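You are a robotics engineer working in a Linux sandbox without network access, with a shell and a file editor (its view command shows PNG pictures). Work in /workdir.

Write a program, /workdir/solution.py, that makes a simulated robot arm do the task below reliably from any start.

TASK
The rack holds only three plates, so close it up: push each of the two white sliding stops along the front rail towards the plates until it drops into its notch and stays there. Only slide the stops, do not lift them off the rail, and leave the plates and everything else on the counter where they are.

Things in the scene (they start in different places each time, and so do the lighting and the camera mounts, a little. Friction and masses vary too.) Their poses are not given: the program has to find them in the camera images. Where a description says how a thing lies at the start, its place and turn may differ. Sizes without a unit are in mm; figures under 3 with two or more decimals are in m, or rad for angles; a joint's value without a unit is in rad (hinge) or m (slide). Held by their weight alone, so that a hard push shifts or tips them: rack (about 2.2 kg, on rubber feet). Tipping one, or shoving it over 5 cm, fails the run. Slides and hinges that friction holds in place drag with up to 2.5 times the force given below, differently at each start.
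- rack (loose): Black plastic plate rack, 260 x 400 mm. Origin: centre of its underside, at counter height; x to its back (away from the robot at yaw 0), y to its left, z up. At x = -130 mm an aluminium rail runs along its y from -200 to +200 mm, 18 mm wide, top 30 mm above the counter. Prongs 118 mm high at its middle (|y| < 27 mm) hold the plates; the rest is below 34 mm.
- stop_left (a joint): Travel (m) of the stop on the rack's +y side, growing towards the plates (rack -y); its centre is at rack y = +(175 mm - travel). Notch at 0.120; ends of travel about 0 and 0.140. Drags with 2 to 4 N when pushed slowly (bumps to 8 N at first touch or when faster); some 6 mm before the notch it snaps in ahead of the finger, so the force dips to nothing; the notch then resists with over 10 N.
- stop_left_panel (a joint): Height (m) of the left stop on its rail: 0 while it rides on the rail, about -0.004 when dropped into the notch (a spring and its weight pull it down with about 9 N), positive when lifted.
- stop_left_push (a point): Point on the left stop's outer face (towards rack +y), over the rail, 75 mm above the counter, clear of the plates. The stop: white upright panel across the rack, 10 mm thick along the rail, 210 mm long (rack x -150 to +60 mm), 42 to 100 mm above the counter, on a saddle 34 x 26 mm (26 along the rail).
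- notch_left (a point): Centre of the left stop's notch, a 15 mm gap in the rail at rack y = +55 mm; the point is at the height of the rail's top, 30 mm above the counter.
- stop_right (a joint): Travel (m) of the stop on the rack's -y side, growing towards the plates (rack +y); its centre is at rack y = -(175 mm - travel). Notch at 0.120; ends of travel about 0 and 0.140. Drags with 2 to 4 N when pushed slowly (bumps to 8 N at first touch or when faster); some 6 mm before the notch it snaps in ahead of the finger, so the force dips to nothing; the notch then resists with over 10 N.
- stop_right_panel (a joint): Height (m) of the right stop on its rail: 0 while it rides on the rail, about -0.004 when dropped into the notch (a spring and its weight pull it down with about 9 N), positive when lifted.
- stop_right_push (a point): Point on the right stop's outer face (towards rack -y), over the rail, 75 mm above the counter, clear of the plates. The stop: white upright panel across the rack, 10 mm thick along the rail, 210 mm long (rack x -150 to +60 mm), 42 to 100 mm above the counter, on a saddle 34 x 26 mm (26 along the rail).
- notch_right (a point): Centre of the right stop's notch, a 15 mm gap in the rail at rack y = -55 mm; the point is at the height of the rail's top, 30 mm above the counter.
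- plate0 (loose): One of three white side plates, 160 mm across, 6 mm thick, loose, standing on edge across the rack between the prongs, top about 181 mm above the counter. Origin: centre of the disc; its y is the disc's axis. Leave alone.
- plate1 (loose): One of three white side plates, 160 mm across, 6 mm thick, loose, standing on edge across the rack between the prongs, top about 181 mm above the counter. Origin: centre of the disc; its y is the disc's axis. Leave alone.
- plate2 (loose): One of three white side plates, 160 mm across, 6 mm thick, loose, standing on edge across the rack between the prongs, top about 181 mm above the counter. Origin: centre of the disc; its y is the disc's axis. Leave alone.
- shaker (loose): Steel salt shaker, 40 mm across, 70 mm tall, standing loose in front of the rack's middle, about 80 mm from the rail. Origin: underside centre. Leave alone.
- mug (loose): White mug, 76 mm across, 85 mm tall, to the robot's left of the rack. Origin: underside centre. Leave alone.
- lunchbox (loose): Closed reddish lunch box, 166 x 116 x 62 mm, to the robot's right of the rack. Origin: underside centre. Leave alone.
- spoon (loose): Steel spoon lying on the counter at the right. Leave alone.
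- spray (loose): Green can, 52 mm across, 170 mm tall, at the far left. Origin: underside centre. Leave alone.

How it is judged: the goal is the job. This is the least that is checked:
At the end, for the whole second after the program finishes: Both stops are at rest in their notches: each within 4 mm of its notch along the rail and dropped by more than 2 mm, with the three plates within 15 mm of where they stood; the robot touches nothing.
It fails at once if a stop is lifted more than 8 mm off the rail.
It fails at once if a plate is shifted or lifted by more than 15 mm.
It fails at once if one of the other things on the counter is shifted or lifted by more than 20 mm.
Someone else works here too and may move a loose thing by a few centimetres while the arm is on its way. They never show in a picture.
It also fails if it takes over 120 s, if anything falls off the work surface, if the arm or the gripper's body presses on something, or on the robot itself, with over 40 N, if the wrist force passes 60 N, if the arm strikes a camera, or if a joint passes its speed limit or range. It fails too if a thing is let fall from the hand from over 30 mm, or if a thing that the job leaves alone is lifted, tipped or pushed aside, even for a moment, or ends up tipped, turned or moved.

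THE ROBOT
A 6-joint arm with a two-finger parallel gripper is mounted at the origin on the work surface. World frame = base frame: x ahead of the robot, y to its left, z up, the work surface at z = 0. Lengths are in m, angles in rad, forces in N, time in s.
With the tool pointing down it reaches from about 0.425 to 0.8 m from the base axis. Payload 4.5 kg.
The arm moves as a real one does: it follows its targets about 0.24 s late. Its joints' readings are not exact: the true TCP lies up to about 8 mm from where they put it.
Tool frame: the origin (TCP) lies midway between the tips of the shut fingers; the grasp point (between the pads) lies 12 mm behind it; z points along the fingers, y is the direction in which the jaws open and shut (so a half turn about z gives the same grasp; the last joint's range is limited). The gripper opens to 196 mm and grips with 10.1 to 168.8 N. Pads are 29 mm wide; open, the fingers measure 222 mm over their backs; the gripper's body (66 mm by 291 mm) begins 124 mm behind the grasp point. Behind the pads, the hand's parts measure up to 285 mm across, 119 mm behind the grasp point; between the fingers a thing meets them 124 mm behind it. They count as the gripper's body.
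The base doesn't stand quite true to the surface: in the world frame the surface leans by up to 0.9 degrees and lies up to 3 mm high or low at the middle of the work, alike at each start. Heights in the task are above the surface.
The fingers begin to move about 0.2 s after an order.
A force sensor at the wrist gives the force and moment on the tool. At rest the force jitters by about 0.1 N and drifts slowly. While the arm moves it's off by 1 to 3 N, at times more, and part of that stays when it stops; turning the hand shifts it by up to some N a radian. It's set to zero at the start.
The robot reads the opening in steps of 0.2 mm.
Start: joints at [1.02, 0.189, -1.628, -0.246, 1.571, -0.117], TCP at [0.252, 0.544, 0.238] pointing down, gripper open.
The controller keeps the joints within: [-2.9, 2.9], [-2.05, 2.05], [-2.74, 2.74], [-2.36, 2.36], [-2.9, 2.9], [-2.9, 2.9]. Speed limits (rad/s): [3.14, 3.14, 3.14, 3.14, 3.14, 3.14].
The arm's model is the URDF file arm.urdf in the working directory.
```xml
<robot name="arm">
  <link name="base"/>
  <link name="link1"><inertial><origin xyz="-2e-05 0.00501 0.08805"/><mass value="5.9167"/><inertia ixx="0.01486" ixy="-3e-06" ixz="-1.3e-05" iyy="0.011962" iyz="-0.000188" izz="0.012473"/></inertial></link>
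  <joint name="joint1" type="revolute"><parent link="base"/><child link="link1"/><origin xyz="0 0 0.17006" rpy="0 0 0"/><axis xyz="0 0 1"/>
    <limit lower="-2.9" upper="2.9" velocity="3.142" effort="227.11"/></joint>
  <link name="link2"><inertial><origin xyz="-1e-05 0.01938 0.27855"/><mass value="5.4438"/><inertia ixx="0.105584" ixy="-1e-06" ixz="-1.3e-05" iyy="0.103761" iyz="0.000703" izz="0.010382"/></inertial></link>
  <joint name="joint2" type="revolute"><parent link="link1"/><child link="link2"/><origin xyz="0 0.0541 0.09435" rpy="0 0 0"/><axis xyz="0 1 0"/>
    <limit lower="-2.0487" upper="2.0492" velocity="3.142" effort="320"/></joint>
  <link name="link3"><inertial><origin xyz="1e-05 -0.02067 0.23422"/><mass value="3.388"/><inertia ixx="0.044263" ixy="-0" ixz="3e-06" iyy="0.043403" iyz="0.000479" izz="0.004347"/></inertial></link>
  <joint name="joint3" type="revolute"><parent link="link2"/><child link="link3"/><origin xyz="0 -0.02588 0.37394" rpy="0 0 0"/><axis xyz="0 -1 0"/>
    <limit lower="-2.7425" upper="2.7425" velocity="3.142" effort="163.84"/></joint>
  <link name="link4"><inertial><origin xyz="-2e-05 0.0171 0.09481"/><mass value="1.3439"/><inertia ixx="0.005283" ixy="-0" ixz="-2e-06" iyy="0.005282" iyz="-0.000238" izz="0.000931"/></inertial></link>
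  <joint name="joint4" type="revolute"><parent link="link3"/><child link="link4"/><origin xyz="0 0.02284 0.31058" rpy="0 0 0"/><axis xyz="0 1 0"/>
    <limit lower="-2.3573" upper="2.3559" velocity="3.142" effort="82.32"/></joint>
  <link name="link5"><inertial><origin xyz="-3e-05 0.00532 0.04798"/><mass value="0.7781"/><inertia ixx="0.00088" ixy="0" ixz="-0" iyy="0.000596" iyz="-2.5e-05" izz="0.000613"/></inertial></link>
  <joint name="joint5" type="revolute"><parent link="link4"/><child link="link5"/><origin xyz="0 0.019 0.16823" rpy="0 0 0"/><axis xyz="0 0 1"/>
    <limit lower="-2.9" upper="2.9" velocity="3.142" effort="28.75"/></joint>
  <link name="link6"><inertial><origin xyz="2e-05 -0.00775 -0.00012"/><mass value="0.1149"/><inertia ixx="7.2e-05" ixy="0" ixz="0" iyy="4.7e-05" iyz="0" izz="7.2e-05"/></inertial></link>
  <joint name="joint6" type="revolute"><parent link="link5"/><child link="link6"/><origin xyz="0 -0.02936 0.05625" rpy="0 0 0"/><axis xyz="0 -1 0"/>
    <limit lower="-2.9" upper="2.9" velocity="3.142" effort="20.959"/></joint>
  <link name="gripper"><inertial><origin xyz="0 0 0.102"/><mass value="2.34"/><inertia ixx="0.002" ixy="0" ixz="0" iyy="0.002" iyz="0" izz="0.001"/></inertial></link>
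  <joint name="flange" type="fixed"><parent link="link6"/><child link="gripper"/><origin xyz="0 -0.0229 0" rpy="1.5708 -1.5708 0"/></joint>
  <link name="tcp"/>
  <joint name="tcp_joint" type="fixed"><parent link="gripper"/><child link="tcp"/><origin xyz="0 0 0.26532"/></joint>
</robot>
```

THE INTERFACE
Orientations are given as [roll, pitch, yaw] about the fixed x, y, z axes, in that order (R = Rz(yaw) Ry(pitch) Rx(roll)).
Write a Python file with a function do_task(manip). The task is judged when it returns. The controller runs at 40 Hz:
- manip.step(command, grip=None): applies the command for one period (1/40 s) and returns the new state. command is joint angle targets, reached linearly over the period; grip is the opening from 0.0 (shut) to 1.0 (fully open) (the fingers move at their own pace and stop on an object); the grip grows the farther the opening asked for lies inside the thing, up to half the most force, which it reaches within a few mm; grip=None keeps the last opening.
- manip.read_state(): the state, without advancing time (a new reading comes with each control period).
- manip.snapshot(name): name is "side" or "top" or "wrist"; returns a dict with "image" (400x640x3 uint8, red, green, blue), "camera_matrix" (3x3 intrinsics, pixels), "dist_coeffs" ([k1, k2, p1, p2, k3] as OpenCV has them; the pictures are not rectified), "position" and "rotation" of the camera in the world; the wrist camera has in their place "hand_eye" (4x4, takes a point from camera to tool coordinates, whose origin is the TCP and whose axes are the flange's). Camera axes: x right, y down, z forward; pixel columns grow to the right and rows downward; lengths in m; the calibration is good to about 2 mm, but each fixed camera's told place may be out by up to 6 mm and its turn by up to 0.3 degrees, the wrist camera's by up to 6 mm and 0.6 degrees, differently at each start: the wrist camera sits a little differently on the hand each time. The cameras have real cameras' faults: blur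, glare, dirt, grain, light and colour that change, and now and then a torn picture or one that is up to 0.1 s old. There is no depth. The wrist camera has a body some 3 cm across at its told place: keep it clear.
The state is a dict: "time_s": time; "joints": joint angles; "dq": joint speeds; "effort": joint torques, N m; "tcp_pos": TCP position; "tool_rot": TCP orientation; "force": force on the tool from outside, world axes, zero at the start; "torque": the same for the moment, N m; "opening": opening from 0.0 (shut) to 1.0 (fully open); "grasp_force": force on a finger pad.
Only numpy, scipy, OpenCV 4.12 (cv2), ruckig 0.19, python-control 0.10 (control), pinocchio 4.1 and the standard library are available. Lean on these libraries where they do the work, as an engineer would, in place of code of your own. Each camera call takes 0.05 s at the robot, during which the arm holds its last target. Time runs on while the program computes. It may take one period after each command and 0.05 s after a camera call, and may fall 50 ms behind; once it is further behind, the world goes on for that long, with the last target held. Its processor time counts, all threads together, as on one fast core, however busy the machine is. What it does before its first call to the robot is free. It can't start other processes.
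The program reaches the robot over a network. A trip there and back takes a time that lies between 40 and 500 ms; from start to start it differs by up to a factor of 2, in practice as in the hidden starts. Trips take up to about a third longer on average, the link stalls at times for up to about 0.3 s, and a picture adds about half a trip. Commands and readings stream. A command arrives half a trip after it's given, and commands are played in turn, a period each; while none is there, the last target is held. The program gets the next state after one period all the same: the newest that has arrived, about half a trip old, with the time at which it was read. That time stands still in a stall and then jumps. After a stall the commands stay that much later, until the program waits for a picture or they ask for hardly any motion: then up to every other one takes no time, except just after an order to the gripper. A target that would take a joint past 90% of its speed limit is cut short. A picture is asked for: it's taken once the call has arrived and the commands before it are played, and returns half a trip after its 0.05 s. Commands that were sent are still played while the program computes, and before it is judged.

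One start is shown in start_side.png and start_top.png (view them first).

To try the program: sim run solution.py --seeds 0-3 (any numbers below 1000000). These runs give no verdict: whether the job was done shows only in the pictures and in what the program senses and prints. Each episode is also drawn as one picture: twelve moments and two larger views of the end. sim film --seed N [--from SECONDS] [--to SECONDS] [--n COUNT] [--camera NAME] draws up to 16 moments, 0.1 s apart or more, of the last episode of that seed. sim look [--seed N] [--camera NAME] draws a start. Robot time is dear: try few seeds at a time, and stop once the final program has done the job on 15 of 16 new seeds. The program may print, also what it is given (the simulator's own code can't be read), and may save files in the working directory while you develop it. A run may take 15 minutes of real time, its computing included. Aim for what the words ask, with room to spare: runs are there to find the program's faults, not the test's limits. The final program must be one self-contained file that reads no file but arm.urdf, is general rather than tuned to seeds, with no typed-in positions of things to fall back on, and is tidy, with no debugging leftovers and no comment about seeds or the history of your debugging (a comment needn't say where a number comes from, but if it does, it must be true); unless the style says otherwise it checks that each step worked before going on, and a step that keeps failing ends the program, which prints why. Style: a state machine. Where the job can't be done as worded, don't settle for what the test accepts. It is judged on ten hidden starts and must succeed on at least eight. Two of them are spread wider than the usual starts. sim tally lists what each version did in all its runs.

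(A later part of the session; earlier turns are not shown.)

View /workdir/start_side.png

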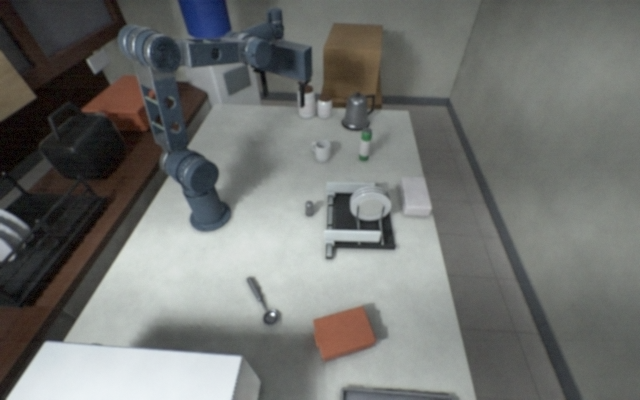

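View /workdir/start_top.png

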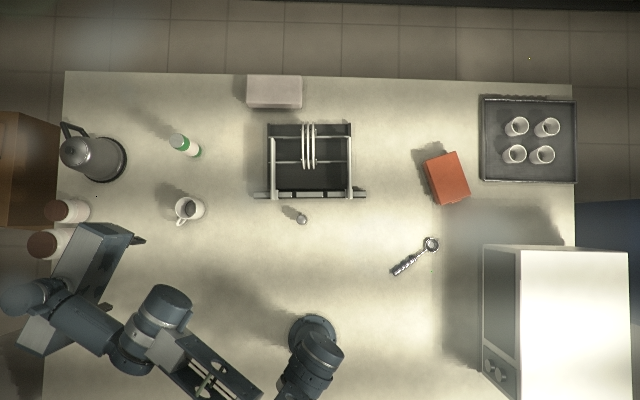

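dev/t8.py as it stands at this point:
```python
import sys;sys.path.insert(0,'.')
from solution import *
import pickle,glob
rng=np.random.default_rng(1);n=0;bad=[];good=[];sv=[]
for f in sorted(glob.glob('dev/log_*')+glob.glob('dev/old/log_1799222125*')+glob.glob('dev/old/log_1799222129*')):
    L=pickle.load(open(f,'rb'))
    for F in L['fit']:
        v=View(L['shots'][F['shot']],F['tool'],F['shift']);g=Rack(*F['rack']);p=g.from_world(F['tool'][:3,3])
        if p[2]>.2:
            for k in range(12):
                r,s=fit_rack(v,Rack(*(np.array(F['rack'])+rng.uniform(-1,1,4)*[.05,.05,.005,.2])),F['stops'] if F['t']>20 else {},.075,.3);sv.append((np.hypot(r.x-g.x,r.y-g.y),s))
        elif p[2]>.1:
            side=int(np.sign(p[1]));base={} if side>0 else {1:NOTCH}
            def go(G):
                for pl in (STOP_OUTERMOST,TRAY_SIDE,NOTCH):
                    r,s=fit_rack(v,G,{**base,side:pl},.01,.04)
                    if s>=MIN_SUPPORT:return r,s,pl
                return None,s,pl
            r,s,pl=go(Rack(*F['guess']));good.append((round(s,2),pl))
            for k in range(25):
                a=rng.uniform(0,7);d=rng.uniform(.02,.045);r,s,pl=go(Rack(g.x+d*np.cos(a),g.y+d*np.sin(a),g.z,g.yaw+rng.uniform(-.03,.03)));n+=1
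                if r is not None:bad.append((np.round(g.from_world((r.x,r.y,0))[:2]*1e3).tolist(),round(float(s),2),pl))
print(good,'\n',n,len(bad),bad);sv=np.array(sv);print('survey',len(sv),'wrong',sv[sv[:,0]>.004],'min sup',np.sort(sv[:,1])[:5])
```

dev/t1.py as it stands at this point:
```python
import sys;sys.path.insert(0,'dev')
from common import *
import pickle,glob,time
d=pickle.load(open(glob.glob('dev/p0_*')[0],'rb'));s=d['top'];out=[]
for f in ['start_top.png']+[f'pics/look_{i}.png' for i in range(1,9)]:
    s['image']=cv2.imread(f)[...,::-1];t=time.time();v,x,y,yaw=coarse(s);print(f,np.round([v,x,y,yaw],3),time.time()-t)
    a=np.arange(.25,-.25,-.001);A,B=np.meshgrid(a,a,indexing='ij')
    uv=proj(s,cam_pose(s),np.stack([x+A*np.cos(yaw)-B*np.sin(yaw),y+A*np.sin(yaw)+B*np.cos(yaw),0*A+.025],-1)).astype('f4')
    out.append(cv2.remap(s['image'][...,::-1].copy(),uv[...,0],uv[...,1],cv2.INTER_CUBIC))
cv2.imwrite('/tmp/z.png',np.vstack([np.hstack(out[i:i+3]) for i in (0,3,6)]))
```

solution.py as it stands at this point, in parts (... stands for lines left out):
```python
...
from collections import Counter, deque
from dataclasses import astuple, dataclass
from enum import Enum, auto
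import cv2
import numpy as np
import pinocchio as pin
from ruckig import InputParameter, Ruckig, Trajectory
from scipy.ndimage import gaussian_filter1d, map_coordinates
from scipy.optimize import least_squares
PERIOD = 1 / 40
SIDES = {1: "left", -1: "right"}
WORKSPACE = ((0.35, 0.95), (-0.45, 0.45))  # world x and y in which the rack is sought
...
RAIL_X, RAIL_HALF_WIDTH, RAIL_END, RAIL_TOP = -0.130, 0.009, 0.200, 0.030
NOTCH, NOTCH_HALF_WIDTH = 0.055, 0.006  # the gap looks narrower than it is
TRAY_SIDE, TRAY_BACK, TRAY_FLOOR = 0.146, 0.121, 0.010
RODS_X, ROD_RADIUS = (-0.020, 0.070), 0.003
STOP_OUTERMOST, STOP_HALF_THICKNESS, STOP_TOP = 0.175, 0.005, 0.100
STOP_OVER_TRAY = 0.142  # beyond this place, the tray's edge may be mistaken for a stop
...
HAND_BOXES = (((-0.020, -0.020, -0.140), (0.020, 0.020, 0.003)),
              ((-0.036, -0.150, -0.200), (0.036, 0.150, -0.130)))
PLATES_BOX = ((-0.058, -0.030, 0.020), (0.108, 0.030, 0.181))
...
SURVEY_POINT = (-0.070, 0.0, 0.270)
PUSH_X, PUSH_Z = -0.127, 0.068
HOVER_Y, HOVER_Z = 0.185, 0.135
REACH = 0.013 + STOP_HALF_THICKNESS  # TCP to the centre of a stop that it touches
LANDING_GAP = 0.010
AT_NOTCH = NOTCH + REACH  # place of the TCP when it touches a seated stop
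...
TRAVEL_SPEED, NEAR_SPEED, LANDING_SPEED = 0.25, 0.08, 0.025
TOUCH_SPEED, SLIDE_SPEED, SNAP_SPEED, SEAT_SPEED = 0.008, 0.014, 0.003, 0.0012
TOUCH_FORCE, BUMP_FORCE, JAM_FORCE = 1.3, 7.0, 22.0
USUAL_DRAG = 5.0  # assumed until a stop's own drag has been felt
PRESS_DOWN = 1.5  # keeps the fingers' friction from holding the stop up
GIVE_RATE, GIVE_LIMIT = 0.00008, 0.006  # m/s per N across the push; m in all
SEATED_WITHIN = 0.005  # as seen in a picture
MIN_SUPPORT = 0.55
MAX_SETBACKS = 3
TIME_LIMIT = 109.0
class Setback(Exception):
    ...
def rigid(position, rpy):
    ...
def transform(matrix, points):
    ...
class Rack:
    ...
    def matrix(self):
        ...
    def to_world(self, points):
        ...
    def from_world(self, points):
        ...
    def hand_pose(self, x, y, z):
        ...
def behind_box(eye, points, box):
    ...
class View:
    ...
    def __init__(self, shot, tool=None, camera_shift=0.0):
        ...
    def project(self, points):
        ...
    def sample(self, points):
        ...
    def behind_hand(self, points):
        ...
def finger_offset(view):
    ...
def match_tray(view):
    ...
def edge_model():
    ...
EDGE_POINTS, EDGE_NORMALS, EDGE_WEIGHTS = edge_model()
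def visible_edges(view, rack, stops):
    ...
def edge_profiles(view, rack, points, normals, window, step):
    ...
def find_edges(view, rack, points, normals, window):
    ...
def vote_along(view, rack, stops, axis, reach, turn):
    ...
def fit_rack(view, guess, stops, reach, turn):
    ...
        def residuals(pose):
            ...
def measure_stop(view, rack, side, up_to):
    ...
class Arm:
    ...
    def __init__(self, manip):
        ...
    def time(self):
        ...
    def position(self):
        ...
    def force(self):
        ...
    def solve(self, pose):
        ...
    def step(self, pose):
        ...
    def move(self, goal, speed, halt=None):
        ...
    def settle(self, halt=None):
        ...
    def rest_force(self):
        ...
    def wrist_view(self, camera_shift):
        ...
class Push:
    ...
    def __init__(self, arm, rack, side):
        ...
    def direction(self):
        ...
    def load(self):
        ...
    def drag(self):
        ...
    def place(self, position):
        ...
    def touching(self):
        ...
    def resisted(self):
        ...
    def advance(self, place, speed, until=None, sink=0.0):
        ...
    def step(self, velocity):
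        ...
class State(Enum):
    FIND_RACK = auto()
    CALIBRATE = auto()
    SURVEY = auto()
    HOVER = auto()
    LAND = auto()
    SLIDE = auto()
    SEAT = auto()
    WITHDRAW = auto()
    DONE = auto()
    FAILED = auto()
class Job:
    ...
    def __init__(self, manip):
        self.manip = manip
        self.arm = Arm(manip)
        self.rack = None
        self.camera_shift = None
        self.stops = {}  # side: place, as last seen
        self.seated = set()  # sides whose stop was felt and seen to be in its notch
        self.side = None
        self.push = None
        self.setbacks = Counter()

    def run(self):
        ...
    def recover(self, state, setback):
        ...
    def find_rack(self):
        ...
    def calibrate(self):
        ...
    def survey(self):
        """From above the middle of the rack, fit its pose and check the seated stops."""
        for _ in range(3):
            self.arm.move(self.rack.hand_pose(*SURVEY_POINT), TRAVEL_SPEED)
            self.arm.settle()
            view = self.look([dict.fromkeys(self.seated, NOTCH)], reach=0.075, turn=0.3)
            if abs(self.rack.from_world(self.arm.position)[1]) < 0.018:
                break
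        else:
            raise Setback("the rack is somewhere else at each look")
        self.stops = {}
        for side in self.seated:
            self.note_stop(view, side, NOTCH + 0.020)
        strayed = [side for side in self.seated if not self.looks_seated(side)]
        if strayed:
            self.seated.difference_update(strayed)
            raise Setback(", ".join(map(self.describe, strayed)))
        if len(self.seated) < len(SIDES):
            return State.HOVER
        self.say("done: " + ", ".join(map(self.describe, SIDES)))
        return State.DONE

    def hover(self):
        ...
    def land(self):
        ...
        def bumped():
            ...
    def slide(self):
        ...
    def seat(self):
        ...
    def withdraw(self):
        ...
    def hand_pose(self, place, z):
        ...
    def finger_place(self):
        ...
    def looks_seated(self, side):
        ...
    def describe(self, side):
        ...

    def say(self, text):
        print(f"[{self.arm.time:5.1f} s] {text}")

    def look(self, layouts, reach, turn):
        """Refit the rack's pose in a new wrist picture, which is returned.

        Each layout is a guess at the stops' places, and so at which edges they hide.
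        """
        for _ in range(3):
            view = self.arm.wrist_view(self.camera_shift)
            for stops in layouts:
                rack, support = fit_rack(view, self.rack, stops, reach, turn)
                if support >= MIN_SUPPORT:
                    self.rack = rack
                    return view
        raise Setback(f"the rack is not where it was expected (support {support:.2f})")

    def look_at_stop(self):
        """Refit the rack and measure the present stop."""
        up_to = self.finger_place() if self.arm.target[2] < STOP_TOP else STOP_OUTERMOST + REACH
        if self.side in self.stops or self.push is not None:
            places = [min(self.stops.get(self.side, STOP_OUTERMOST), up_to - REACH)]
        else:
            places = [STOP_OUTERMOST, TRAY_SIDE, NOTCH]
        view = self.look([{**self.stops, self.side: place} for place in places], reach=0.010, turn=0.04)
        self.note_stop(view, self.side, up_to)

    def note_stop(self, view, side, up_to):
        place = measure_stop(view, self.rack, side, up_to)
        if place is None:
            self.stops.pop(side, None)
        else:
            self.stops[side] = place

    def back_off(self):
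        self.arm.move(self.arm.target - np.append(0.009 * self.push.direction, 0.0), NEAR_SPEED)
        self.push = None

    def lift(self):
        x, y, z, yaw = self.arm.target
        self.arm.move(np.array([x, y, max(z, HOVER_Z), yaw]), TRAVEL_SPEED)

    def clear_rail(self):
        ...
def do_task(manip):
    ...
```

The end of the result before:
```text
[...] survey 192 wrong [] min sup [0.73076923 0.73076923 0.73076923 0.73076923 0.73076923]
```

```bash
cd /workdir; python3 - <<'E'
s=open('solution.py').read()
def cut(a,b,new):
    global s
    i=s.index(a);j=s.index(b,i);s=s[:i]+new+s[j:]
def rep(a,b):
    global s
    assert s.count(a)==1,a
    s=s.replace(a,b)
rep("Each layout is a guess at the stops' places, and so at which edges they hide.","layouts(view) gives guesses at the stops' places, and so at which edges they hide.")
rep("for stops in layouts:","for stops in layouts(view):")
cut('        if self.side in self.stops or','    def note_stop','''
        def layouts(view):
            seen = measure_stop(view, self.rack, self.side, up_to)
            places = (STOP_OUTERMOST, TRAY_SIDE) if seen is None else (seen,)
            return [{**self.stops, self.side: place} for place in places]

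        self.note_stop(self.look(layouts, reach=0.010, turn=0.04), self.side, up_to)

''')
rep('self.look([dict.fromkeys(self.seated, NOTCH)], reach','self.look(lambda _: layouts, reach')
rep('''check the seated stops."""
''','''check the seated stops."""
        near_notch = {side: place for side, place in self.stops.items() if place < NOTCH + 0.020}
        layouts = [near_notch, dict.fromkeys(SIDES, NOTCH)] if self.side else [near_notch]
''') if False else None
rep('self.look(lambda _: layouts, reach','self.look(lambda _: [self.stops], reach')
rep('''        self.stops = {}
        for side in self.seated:''','''        for side in self.seated:''')
rep('''    def back_off(self):
''','''    def back_off(self):
        """End the push. The stop is at least as far in as the fingers got."""
        self.stops[self.side] = min(self.stops.get(self.side, STOP_OUTERMOST), self.finger_place() - REACH)
''')
open('solution.py','w').write(s)
t=open('dev/t8.py').read()
t=t.replace("for pl in (STOP_OUTERMOST,TRAY_SIDE,NOTCH):","seen=measure_stop(v,G,side,.193)\n                for pl in (STOP_OUTERMOST,TRAY_SIDE) if seen is None else (seen,):").replace("if r is not None:bad","if r is not None and np.hypot(r.x-g.x,r.y-g.y)>.005:bad").replace("good.append((round(s,2),pl))","good.append((round(float(s),2),round(float(pl),3)))").replace("range(12)","range(1)")
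open('dev/t8.py','w').write(t)
E
OMP_NUM_THREADS=1 python3 dev/t8.py
cat > dev/inject.py <<'E'
_hov=Job.hover;_n=[0];_ls=Job.looks_seated;_k=[0]
def _hover(s):
    _n[0]+=1
    if _n[0]==1: s.rack=Rack(s.rack.x+.02,s.rack.y-.03,s.rack.z,s.rack.yaw+.05);print('INJECT moved rack')
    return _hov(s)
def _looks(s,side):
    if side==-1 and not _k[0]: _k[0]=1;print('INJECT not seated');return False
    return _ls(s,side)
Job.hover=_hover;Job.looks_seated=_looks
E
mv dev/log_* dev/old; cat solution.py dev/hook.py dev/inject.py > dev/run.py; sim run dev/run.py --seeds 9 | awk '/^ +stop/{printf " | %s",$2" "$3;next}{printf "\n%s",$0}'
```

```text
[(1.0, 0.135), (1.0, 0.127), (0.77, 0.175), (1.0, 0.115), (0.96, 0.112), (0.62, 0.175), (0.77, 0.175), (1.0, 0.175), (0.96, 0.139), (1.0, 0.117), (0.96, 0.137), (1.0, 0.121), (1.0, 0.098), (0.81, 0.175), (0.83, 0.175), (1.0, 0.131)] 
 400 5 [([10.0, -0.0], 0.55, np.float64(0.11025000000000007)), ([11.0, -0.0], 0.55, np.float64(0.11825000000000008)), ([4.0, -4.0], 0.79, 0.146), ([-2.0, 5.0], 0.78, 0.175), ([-2.0, 6.0], 0.84, 0.175)]
survey 16 wrong [] min sup [0.73076923 0.79032258 0.85950413 0.86206897 0.88333333]

seed 9: ran (98.03 s, 0.42 s of it while the program computed)
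  peaks (forces smoothed over 0.04 s; joint_speed as a share of its limit): {'wrist_N': 10.45, 'joint_speed': 0.21}
  printed:
      t=6.4 rack 611.4 -109.2 4.3 5.6 sup 0.90 tcp [-61.    2.8 265.7] F [-1.2 -1.  -0.2]
    INJECT moved rack | 1 None
      t=9.0 rack 621.3 -139.1 3.6 10.0 sup 0.09 tcp [-112.   186.5  131.4] F [-1.  -1.1 -0.3]
      t=9.0 rack 621.6 -134.6 5.4 11.1 sup 0.25 tcp [-109.4  184.4  129.6] F [-1.  -1.1 -0.3] | 1 None
      t=9.5 rack 621.5 -138.1 3.2 10.2 sup 0.19 tcp [-111.7  185.9  131.8] F [-1.  -1.  -0.3]
      t=9.5 rack 621.1 -136.3 5.0 10.6 sup 0.25 tcp [-110.3  184.9  130. ] F [-1.  -1.  -0.3] | 1 None
      t=9.9 rack 622.0 -141.3 0.4 10.3 sup 0.19 tcp [-111.3  189.4  134.6] F [-1.  -1.  -0.3]
      t=9.9 rack 621.2 -134.9 5.2 11.1 sup 0.25 tcp [-108.9  184.6  129.8] F [-1.  -1.  -0.3]
    [  9.9 s] HOVER failed: the rack is not where it was expected (support 0.25)
      t=12.6 rack 612.1 -109.8 4.7 5.6 sup 0.90 tcp [-53.5 -34.6 265.2] F [-0.9 -1.2 -0.3]
      t=14.4 rack 611.3 -109.2 4.8 5.5 sup 0.90 tcp [-69.2  -0.8 265.2] F [-0.9 -1.4 -0.4] | 1 None
      t=17.1 rack 609.3 -105.3 6.9 5.5 sup 0.93 tcp [-125.5  180.9  128.1] F [-1.  -1.6 -0.2] | 1 None | 1 None
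      t=21.7 rack 608.0 -109.4 4.6 4.4 sup 1.00 tcp [-129.3  204.4   63.5] F [-1.1 -1.  -0.4] | 1 None | 1 89.8
      t=33.1 rack 609.3 -107.7 1.8 5.5 sup 0.93 tcp [-127.   105.7   66.8] F [0.8 7.4 0.7] | 1 89.0 | 1 54.5
      t=44.7 rack 609.3 -107.8 1.5 5.4 sup 0.83 tcp [-127.5   78.2   65.8] F [-1.1 -1.2 -0.5] | 1 54.3
    [ 44.7 s] seated: left stop seen -0.7 mm from its notch | -1 98.3
      t=48.5 rack 613.0 -111.1 4.5 5.3 sup 1.00 tcp [-130.4 -181.4  130.5] F [-1.1 -1.1 -0.2] | -1 95.5 | -1 94.5
      t=53.5 rack 612.9 -109.6 5.2 5.5 sup 1.00 tcp [-127.3 -124.7   62.8] F [-1.2 -1.3 -0.5] | -1 96.0 | -1 86.3
      t=58.5 rack 612.7 -108.9 6.2 5.5 sup 0.95 tcp [-127.4 -104.3   61.9] F [-0.5 -6.9 -2. ] | -1 87.0 | -1 54.3
      t=70.0 rack 612.9 -108.5 6.9 5.4 sup 0.79 tcp [-127.6  -79.3   59.3] F [-1.4 -1.2 -0.4] | -1 54.8
    INJECT not seated
    [ 70.0 s] WITHDRAW failed: right stop seen -0.2 mm from its notch
      t=73.3 rack 611.5 -109.5 5.6 5.5 sup 0.94 tcp [-68.6   0.9 264.7] F [-1.2 -1.5 -0.5] | 1 56.0 | -1 57.0
      t=76.0 rack 613.1 -111.2 5.3 5.4 sup 1.00 tcp [-128.1 -183.4  129.7] F [-1.4 -1.  -0.1] | -1 55.0 | -1 52.3
      t=81.6 rack 612.6 -109.3 5.3 5.5 sup 0.79 tcp [-126.7  -84.6   62.7] F [-1.5 -0.8 -0.1] | -1 54.0 | -1 54.0
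      t=82.2 rack 612.5 -109.2 5.0 5.5 sup 0.79 tcp [-126.7  -84.8   63. ] F [-1.4 -0.8 -0.1] | -1 54.0 | -1 53.3
      t=93.2 rack 612.7 -108.6 5.7 5.4 sup 0.79 tcp [-126.9  -77.5   60.7] F [-1.4 -0.9 -0.4] | -1 54.0
    [ 93.2 s] seated: right stop seen -1.0 mm from its notch
      t=96.5 rack 611.4 -109.4 5.4 5.5 sup 0.94 tcp [-68.7   0.7 264.8] F [-1.7 -1.  -0.3] | 1 55.8 | -1 53.3
    [ 96.5 s] done: left stop seen +0.8 mm from its notch, right stop seen -1.7 mm from its notch
    dev/log_17992225378.pkl shift -0.0018750000000000294
seed 9 drawn, picture: /workdir/pics/film_15_9.png
1 run
```

```bash
cd /workdir; sed -n '1,62p;/^class Push/,$p' solution.py; awk 'length>115' solution.py; python3 -m pyflakes solution.py
```

```text
"""Close up a plate rack: slide both stops along the rail into their notches.

The top camera finds the rack roughly, the wrist camera fits an edge model to it.
The shut fingers come down outside a stop, slide it most of the way and then creep
on, through the dip in the force as it snaps in, until the notch pushes back.
A last picture from above the rack checks both stops.

Units are m, rad, N and s. A side is +1 for the left stop and -1 for the right.
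A stop's place is the distance of its centre from the middle of the rail.
"""
from collections import Counter, deque
from dataclasses import astuple, dataclass
from enum import Enum, auto

import cv2
import numpy as np
import pinocchio as pin
from ruckig import InputParameter, Ruckig, Trajectory
from scipy.ndimage import gaussian_filter1d, map_coordinates
from scipy.optimize import least_squares

PERIOD = 1 / 40
SIDES = {1: "left", -1: "right"}
WORKSPACE = ((0.35, 0.95), (-0.45, 0.45))  # world x and y in which the rack is sought

# The rack, in its own frame.
RAIL_X, RAIL_HALF_WIDTH, RAIL_END, RAIL_TOP = -0.130, 0.009, 0.200, 0.030
NOTCH, NOTCH_HALF_WIDTH = 0.055, 0.006  # the gap looks narrower than it is
TRAY_SIDE, TRAY_BACK, TRAY_FLOOR = 0.146, 0.121, 0.010
RODS_X, ROD_RADIUS = (-0.020, 0.070), 0.003
STOP_OUTERMOST, STOP_HALF_THICKNESS, STOP_TOP = 0.175, 0.005, 0.100
STOP_OVER_TRAY = 0.142  # beyond this place, the tray's edge may be mistaken for a stop

# Boxes (low corner, high corner) that hide the rack from the wrist camera.
HAND_BOXES = (((-0.020, -0.020, -0.140), (0.020, 0.020, 0.003)),
              ((-0.036, -0.150, -0.200), (0.036, 0.150, -0.130)))
PLATES_BOX = ((-0.058, -0.030, 0.020), (0.108, 0.030, 0.181))

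# Places of the TCP, in the rack's frame.
SURVEY_POINT = (-0.070, 0.0, 0.270)
PUSH_X, PUSH_Z = -0.127, 0.068
HOVER_Y, HOVER_Z = 0.185, 0.135
REACH = 0.013 + STOP_HALF_THICKNESS  # TCP to the centre of a stop that it touches
LANDING_GAP = 0.010
AT_NOTCH = NOTCH + REACH  # place of the TCP when it touches a seated stop

# Speeds and forces.
TRAVEL_SPEED, NEAR_SPEED, LANDING_SPEED = 0.25, 0.08, 0.025
TOUCH_SPEED, SLIDE_SPEED, SNAP_SPEED, SEAT_SPEED = 0.008, 0.014, 0.003, 0.0012
TOUCH_FORCE, BUMP_FORCE, JAM_FORCE = 1.3, 7.0, 22.0
USUAL_DRAG = 5.0  # assumed until a stop's own drag has been felt
PRESS_DOWN = 1.5  # keeps the fingers' friction from holding the stop up
GIVE_RATE, GIVE_LIMIT = 0.00008, 0.006  # m/s per N across the push; m in all

SEATED_WITHIN = 0.005  # as seen in a picture
MIN_SUPPORT = 0.55
MAX_SETBACKS = 3
TIME_LIMIT = 109.0


class Setback(Exception):
    """A step did not work; the message says why."""
class Push:
    """One push on a stop: steady along the rail, giving way to forces across it."""

    def __init__(self, arm, rack, side):
        self.arm, self.rack, self.side = arm, rack, side
        self.zero = arm.rest_force()
        self.given = np.zeros(3)
        self.drags = deque(maxlen=60)
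        self.dipped = False

    @property
    def direction(self):
        return -self.side * self.rack.matrix[:3, 1]

    @property
    def load(self):
        """Force of the stop against the push."""
        return -(self.arm.force - self.zero) @ self.direction

    @property
    def drag(self):
        return np.median(self.drags) if len(self.drags) > 10 else USUAL_DRAG

    def place(self, position):
        return self.side * self.rack.from_world(position)[1]

    def touching(self):
        return self.load > TOUCH_FORCE

    def resisted(self):
        """Whether the notch pushes back; less force is proof of that once the force has dipped."""
        past_notch = AT_NOTCH - self.place(self.arm.position)
        return ((past_notch > -0.004 and self.load > self.drag + 4.0)
                or (past_notch > -0.001 and self.dipped and self.load > self.drag / 2 + 3.0))

    def advance(self, place, speed, until=None, sink=0.0):
        """Push on to a place, sinking with the given slope; True if until() came first."""
        while self.place(self.arm.target[:3]) > place:
            self.step(speed * (self.direction - (0, 0, sink)))
            if until is not None and until():
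                return True
        return False

    def step(self, velocity):
        force = self.arm.force - self.zero
        if np.linalg.norm(force) > JAM_FORCE:
            raise Setback(f"the {SIDES[self.side]} stop jams")
        if self.arm.time > TIME_LIMIT:
            raise Setback("out of time")
        before_notch = self.place(self.arm.position) - AT_NOTCH
        if before_notch > 0.009 and self.touching():
            self.drags.append(self.load)
        elif before_notch < 0.009 and len(self.drags) > 10 and self.load < self.drag / 2:
            self.dipped = True
        given = self.given
        if self.touching():
            across = force + self.load * self.direction - (0, 0, PRESS_DOWN)
            given = np.clip(given + GIVE_RATE * PERIOD * across, -GIVE_LIMIT, GIVE_LIMIT)
        self.arm.step(self.arm.target + np.append(velocity * PERIOD + given - self.given, 0.0))
        self.given = given


# ---------------------------------------------------------------- the job

class State(Enum):
    FIND_RACK = auto()
    CALIBRATE = auto()
    SURVEY = auto()
    HOVER = auto()
    LAND = auto()
    SLIDE = auto()
    SEAT = auto()
    WITHDRAW = auto()
    DONE = auto()
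    FAILED = auto()


class Job:
    """The state machine. Each handler does one step, checks it and returns the next state."""

    def __init__(self, manip):
        self.manip = manip
        self.arm = Arm(manip)
        self.rack = None
        self.camera_shift = None
        self.stops = {}  # side: place, as last seen
        self.seated = set()  # sides whose stop was felt and seen to be in its notch
        self.side = None
        self.push = None
        self.setbacks = Counter()

    def run(self):
        handlers = {State.FIND_RACK: self.find_rack, State.CALIBRATE: self.calibrate,
                    State.SURVEY: self.survey, State.HOVER: self.hover, State.LAND: self.land,
                    State.SLIDE: self.slide, State.SEAT: self.seat, State.WITHDRAW: self.withdraw}
        state = State.FIND_RACK
        while state in handlers:
            try:
                state = handlers[state]()
            except Setback as setback:
                state = self.recover(state, setback)
            if state in handlers and self.arm.time > TIME_LIMIT:
                self.clear_rail()
                self.say(f"giving up before {state.name}: out of time")
                state = State.FAILED

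    def recover(self, state, setback):
        self.say(f"{state.name} failed: {setback}")
        self.setbacks[state] += 1
        self.clear_rail()
        if self.setbacks[state] >= MAX_SETBACKS:
            self.say(f"giving up: {state.name} failed {MAX_SETBACKS} times")
            return State.FAILED
        return state if state in (State.FIND_RACK, State.CALIBRATE) else State.SURVEY

    # States

    def find_rack(self):
        rack, score = match_tray(View(self.manip.snapshot("top")))
        if score < 0.5:
            raise Setback(f"no rack in the top picture (correlation {score:.2f})")
        self.rack = rack
        return State.CALIBRATE

    def calibrate(self):
        """Correct the wrist camera's place along the jaws by where it sees the fingers.

        Each new try is made further from the rack, over other ground.
        """
        x, y, z = SURVEY_POINT
        self.arm.move(self.rack.hand_pose(x - 0.04 * self.setbacks[State.CALIBRATE], y, z), TRAVEL_SPEED)
        self.arm.settle()
        if self.arm.state["opening"] > 0.02:
            raise Setback("the fingers are not shut")
        offsets = [finger_offset(self.arm.wrist_view(0.0)) for _ in range(2)]
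        if None in offsets or np.ptp(offsets) > 0.0015:
            raise Setback("the shut fingers do not show clearly in the wrist pictures")
        self.camera_shift = -np.mean(offsets)
        return State.SURVEY

    def survey(self):
        """From above the middle of the rack, fit its pose and check the seated stops."""
        for _ in range(3):
            self.arm.move(self.rack.hand_pose(*SURVEY_POINT), TRAVEL_SPEED)
            self.arm.settle()
            view = self.look(lambda _: [self.stops], reach=0.075, turn=0.3)
            if abs(self.rack.from_world(self.arm.position)[1]) < 0.018:
                break
        else:
            raise Setback("the rack is somewhere else at each look")
        for side in self.seated:
            self.note_stop(view, side, NOTCH + 0.020)
        strayed = [side for side in self.seated if not self.looks_seated(side)]
        if strayed:
            self.seated.difference_update(strayed)
            raise Setback(", ".join(map(self.describe, strayed)))
        if len(self.seated) < len(SIDES):
            return State.HOVER
        self.say("done: " + ", ".join(map(self.describe, SIDES)))
        return State.DONE

    def hover(self):
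        """From above the rail's end, find the next stop."""
        self.side = next(side for side in SIDES if side not in self.seated)
        self.arm.move(self.hand_pose(HOVER_Y, HOVER_Z), TRAVEL_SPEED)
        self.arm.settle()
        self.look_at_stop()
        return State.LAND

    def land(self):
        """Lower the fingers outside the stop, or outside its whole travel if it did not show."""
        y = self.stops.get(self.side, STOP_OUTERMOST) + REACH + LANDING_GAP
        self.arm.move(self.hand_pose(y, HOVER_Z - 0.012), NEAR_SPEED)
        self.arm.settle()
        zero = self.arm.force

        def bumped():
            return np.linalg.norm(self.arm.force - zero) > BUMP_FORCE

        if not (self.arm.move(self.hand_pose(y, PUSH_Z), LANDING_SPEED, bumped) and self.arm.settle(bumped)):
            raise Setback("the fingers met something on the way down")
        self.look_at_stop()
        x, finger_y, _ = self.rack.from_world(self.arm.position)
        if abs(x - PUSH_X) > 0.010 or self.side * finger_y < self.stops.get(self.side, 0.0) + REACH - 0.005:
            raise Setback("the fingers are not behind the stop")
        return State.SLIDE

    def slide(self):
        """Touch the stop gently and slide it up to where the notch still shows."""
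        self.push = Push(self.arm, self.rack, self.side)
        goal = AT_NOTCH + 0.030
        self.push.advance(goal, TOUCH_SPEED, self.push.touching)
        self.push.advance(goal, SLIDE_SPEED)
        self.arm.settle()
        self.look_at_stop()
        if not -0.007 < self.finger_place() - REACH - self.stops.get(self.side, np.inf) < LANDING_GAP + 0.007:
            raise Setback(f"the {SIDES[self.side]} stop is not in front of the fingers")
        self.push.rack = self.rack
        return State.SEAT

    def seat(self):
        """Creep on, sinking with the stop as it drops, until the notch pushes back."""
        push = self.push
        push.advance(AT_NOTCH + 0.012, TOUCH_SPEED)
        if not (push.advance(AT_NOTCH + 0.002, SNAP_SPEED, push.resisted)
                or push.advance(AT_NOTCH - 0.008, SEAT_SPEED, push.resisted, sink=0.25)):
            raise Setback(f"the {SIDES[self.side]} notch does not hold its stop")
        return State.WITHDRAW

    def withdraw(self):
        """Let go of the stop and see that it stays in the notch."""
        self.back_off()
        self.arm.settle()
        self.look_at_stop()
        if not self.looks_seated(self.side):
            raise Setback(self.describe(self.side))
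        self.say(f"seated: {self.describe(self.side)}")
        self.seated.add(self.side)
        self.lift()
        return State.HOVER if len(self.seated) < len(SIDES) else State.SURVEY

    # Helpers

    def hand_pose(self, place, z):
        return self.rack.hand_pose(PUSH_X, self.side * place, z)

    def finger_place(self):
        return self.side * self.rack.from_world(self.arm.target[:3])[1]

    def looks_seated(self, side):
        return abs(self.stops.get(side, np.inf) - NOTCH) < SEATED_WITHIN

    def describe(self, side):
        if side not in self.stops:
            return f"{SIDES[side]} stop not seen"
        return f"{SIDES[side]} stop seen {1000 * (self.stops[side] - NOTCH):+.1f} mm from its notch"

    def say(self, text):
        print(f"[{self.arm.time:5.1f} s] {text}")

    def look(self, layouts, reach, turn):
        """Refit the rack's pose in a new wrist picture, which is returned.

        layouts(view) gives guesses at the stops' places, and so at which edges they hide.
        """
        for _ in range(3):
            view = self.arm.wrist_view(self.camera_shift)
            for stops in layouts(view):
                rack, support = fit_rack(view, self.rack, stops, reach, turn)
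                if support >= MIN_SUPPORT:
                    self.rack = rack
                    return view
        raise Setback(f"the rack is not where it was expected (support {support:.2f})")

    def look_at_stop(self):
        """Refit the rack and measure the present stop."""
        up_to = self.finger_place() if self.arm.target[2] < STOP_TOP else STOP_OUTERMOST + REACH

        def layouts(view):
            seen = measure_stop(view, self.rack, self.side, up_to)
            places = (STOP_OUTERMOST, TRAY_SIDE) if seen is None else (seen,)
            return [{**self.stops, self.side: place} for place in places]

        self.note_stop(self.look(layouts, reach=0.010, turn=0.04), self.side, up_to)

    def note_stop(self, view, side, up_to):
        place = measure_stop(view, self.rack, side, up_to)
        if place is None:
            self.stops.pop(side, None)
        else:
            self.stops[side] = place

    def back_off(self):
        """End the push. The stop is at least as far in as the fingers got."""
        self.stops[self.side] = min(self.stops.get(self.side, STOP_OUTERMOST), self.finger_place() - REACH)
        self.arm.move(self.arm.target - np.append(0.009 * self.push.direction, 0.0), NEAR_SPEED)
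        self.push = None

    def lift(self):
        x, y, z, yaw = self.arm.target
        self.arm.move(np.array([x, y, max(z, HOVER_Z), yaw]), TRAVEL_SPEED)

    def clear_rail(self):
        """Take the fingers off a stop before lifting them, so that they don't drag it up."""
        if self.push is not None:
            self.back_off()
        self.lift()


def do_task(manip):
    Job(manip).run()
```

```bash
cd /workdir; for s in $(seq 500 535); do sim look --seed $s --camera top; done | awk '{print $2}' > dev/looks.txt
cat > dev/t9.py <<'E'
import sys;sys.path.insert(0,'.')
from solution import *
import pickle,glob
s=pickle.load(open(glob.glob('dev/p0_*')[0],'rb'))['top'];out=[]
for f in open('dev/looks.txt').read().split():
    img=cv2.imread(f);s['image']=img[...,::-1];v=View(s);r,sc=match_tray(v)
    A,B=np.meshgrid(np.arange(.2,-.26,-.002),np.arange(.32,-.32,-.002),indexing='ij')
    uv=v.project(r.to_world(np.stack([A,B,0*A+.03],-1))).astype('f4');im=cv2.remap(img,uv[...,0],uv[...,1],1)
    for y in (-.203,.203):cv2.rectangle(im,(int((.32-y-.013)*500),int((.327-.015)*500)),(int((.32-y+.013)*500),int((.327+.015)*500)),(0,0,255))
    cv2.putText(im,f'{sc:.2f} {r.x:.2f} {r.y:.2f} {np.degrees(r.yaw):.0f}',(3,14),0,.5,(0,255,255));out.append(im)
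cv2.imwrite('/tmp/z.png',np.vstack([np.hstack(out[i:i+6]) for i in range(0,36,6)]))
E
python3 dev/t9.py
```

View /tmp/z.png

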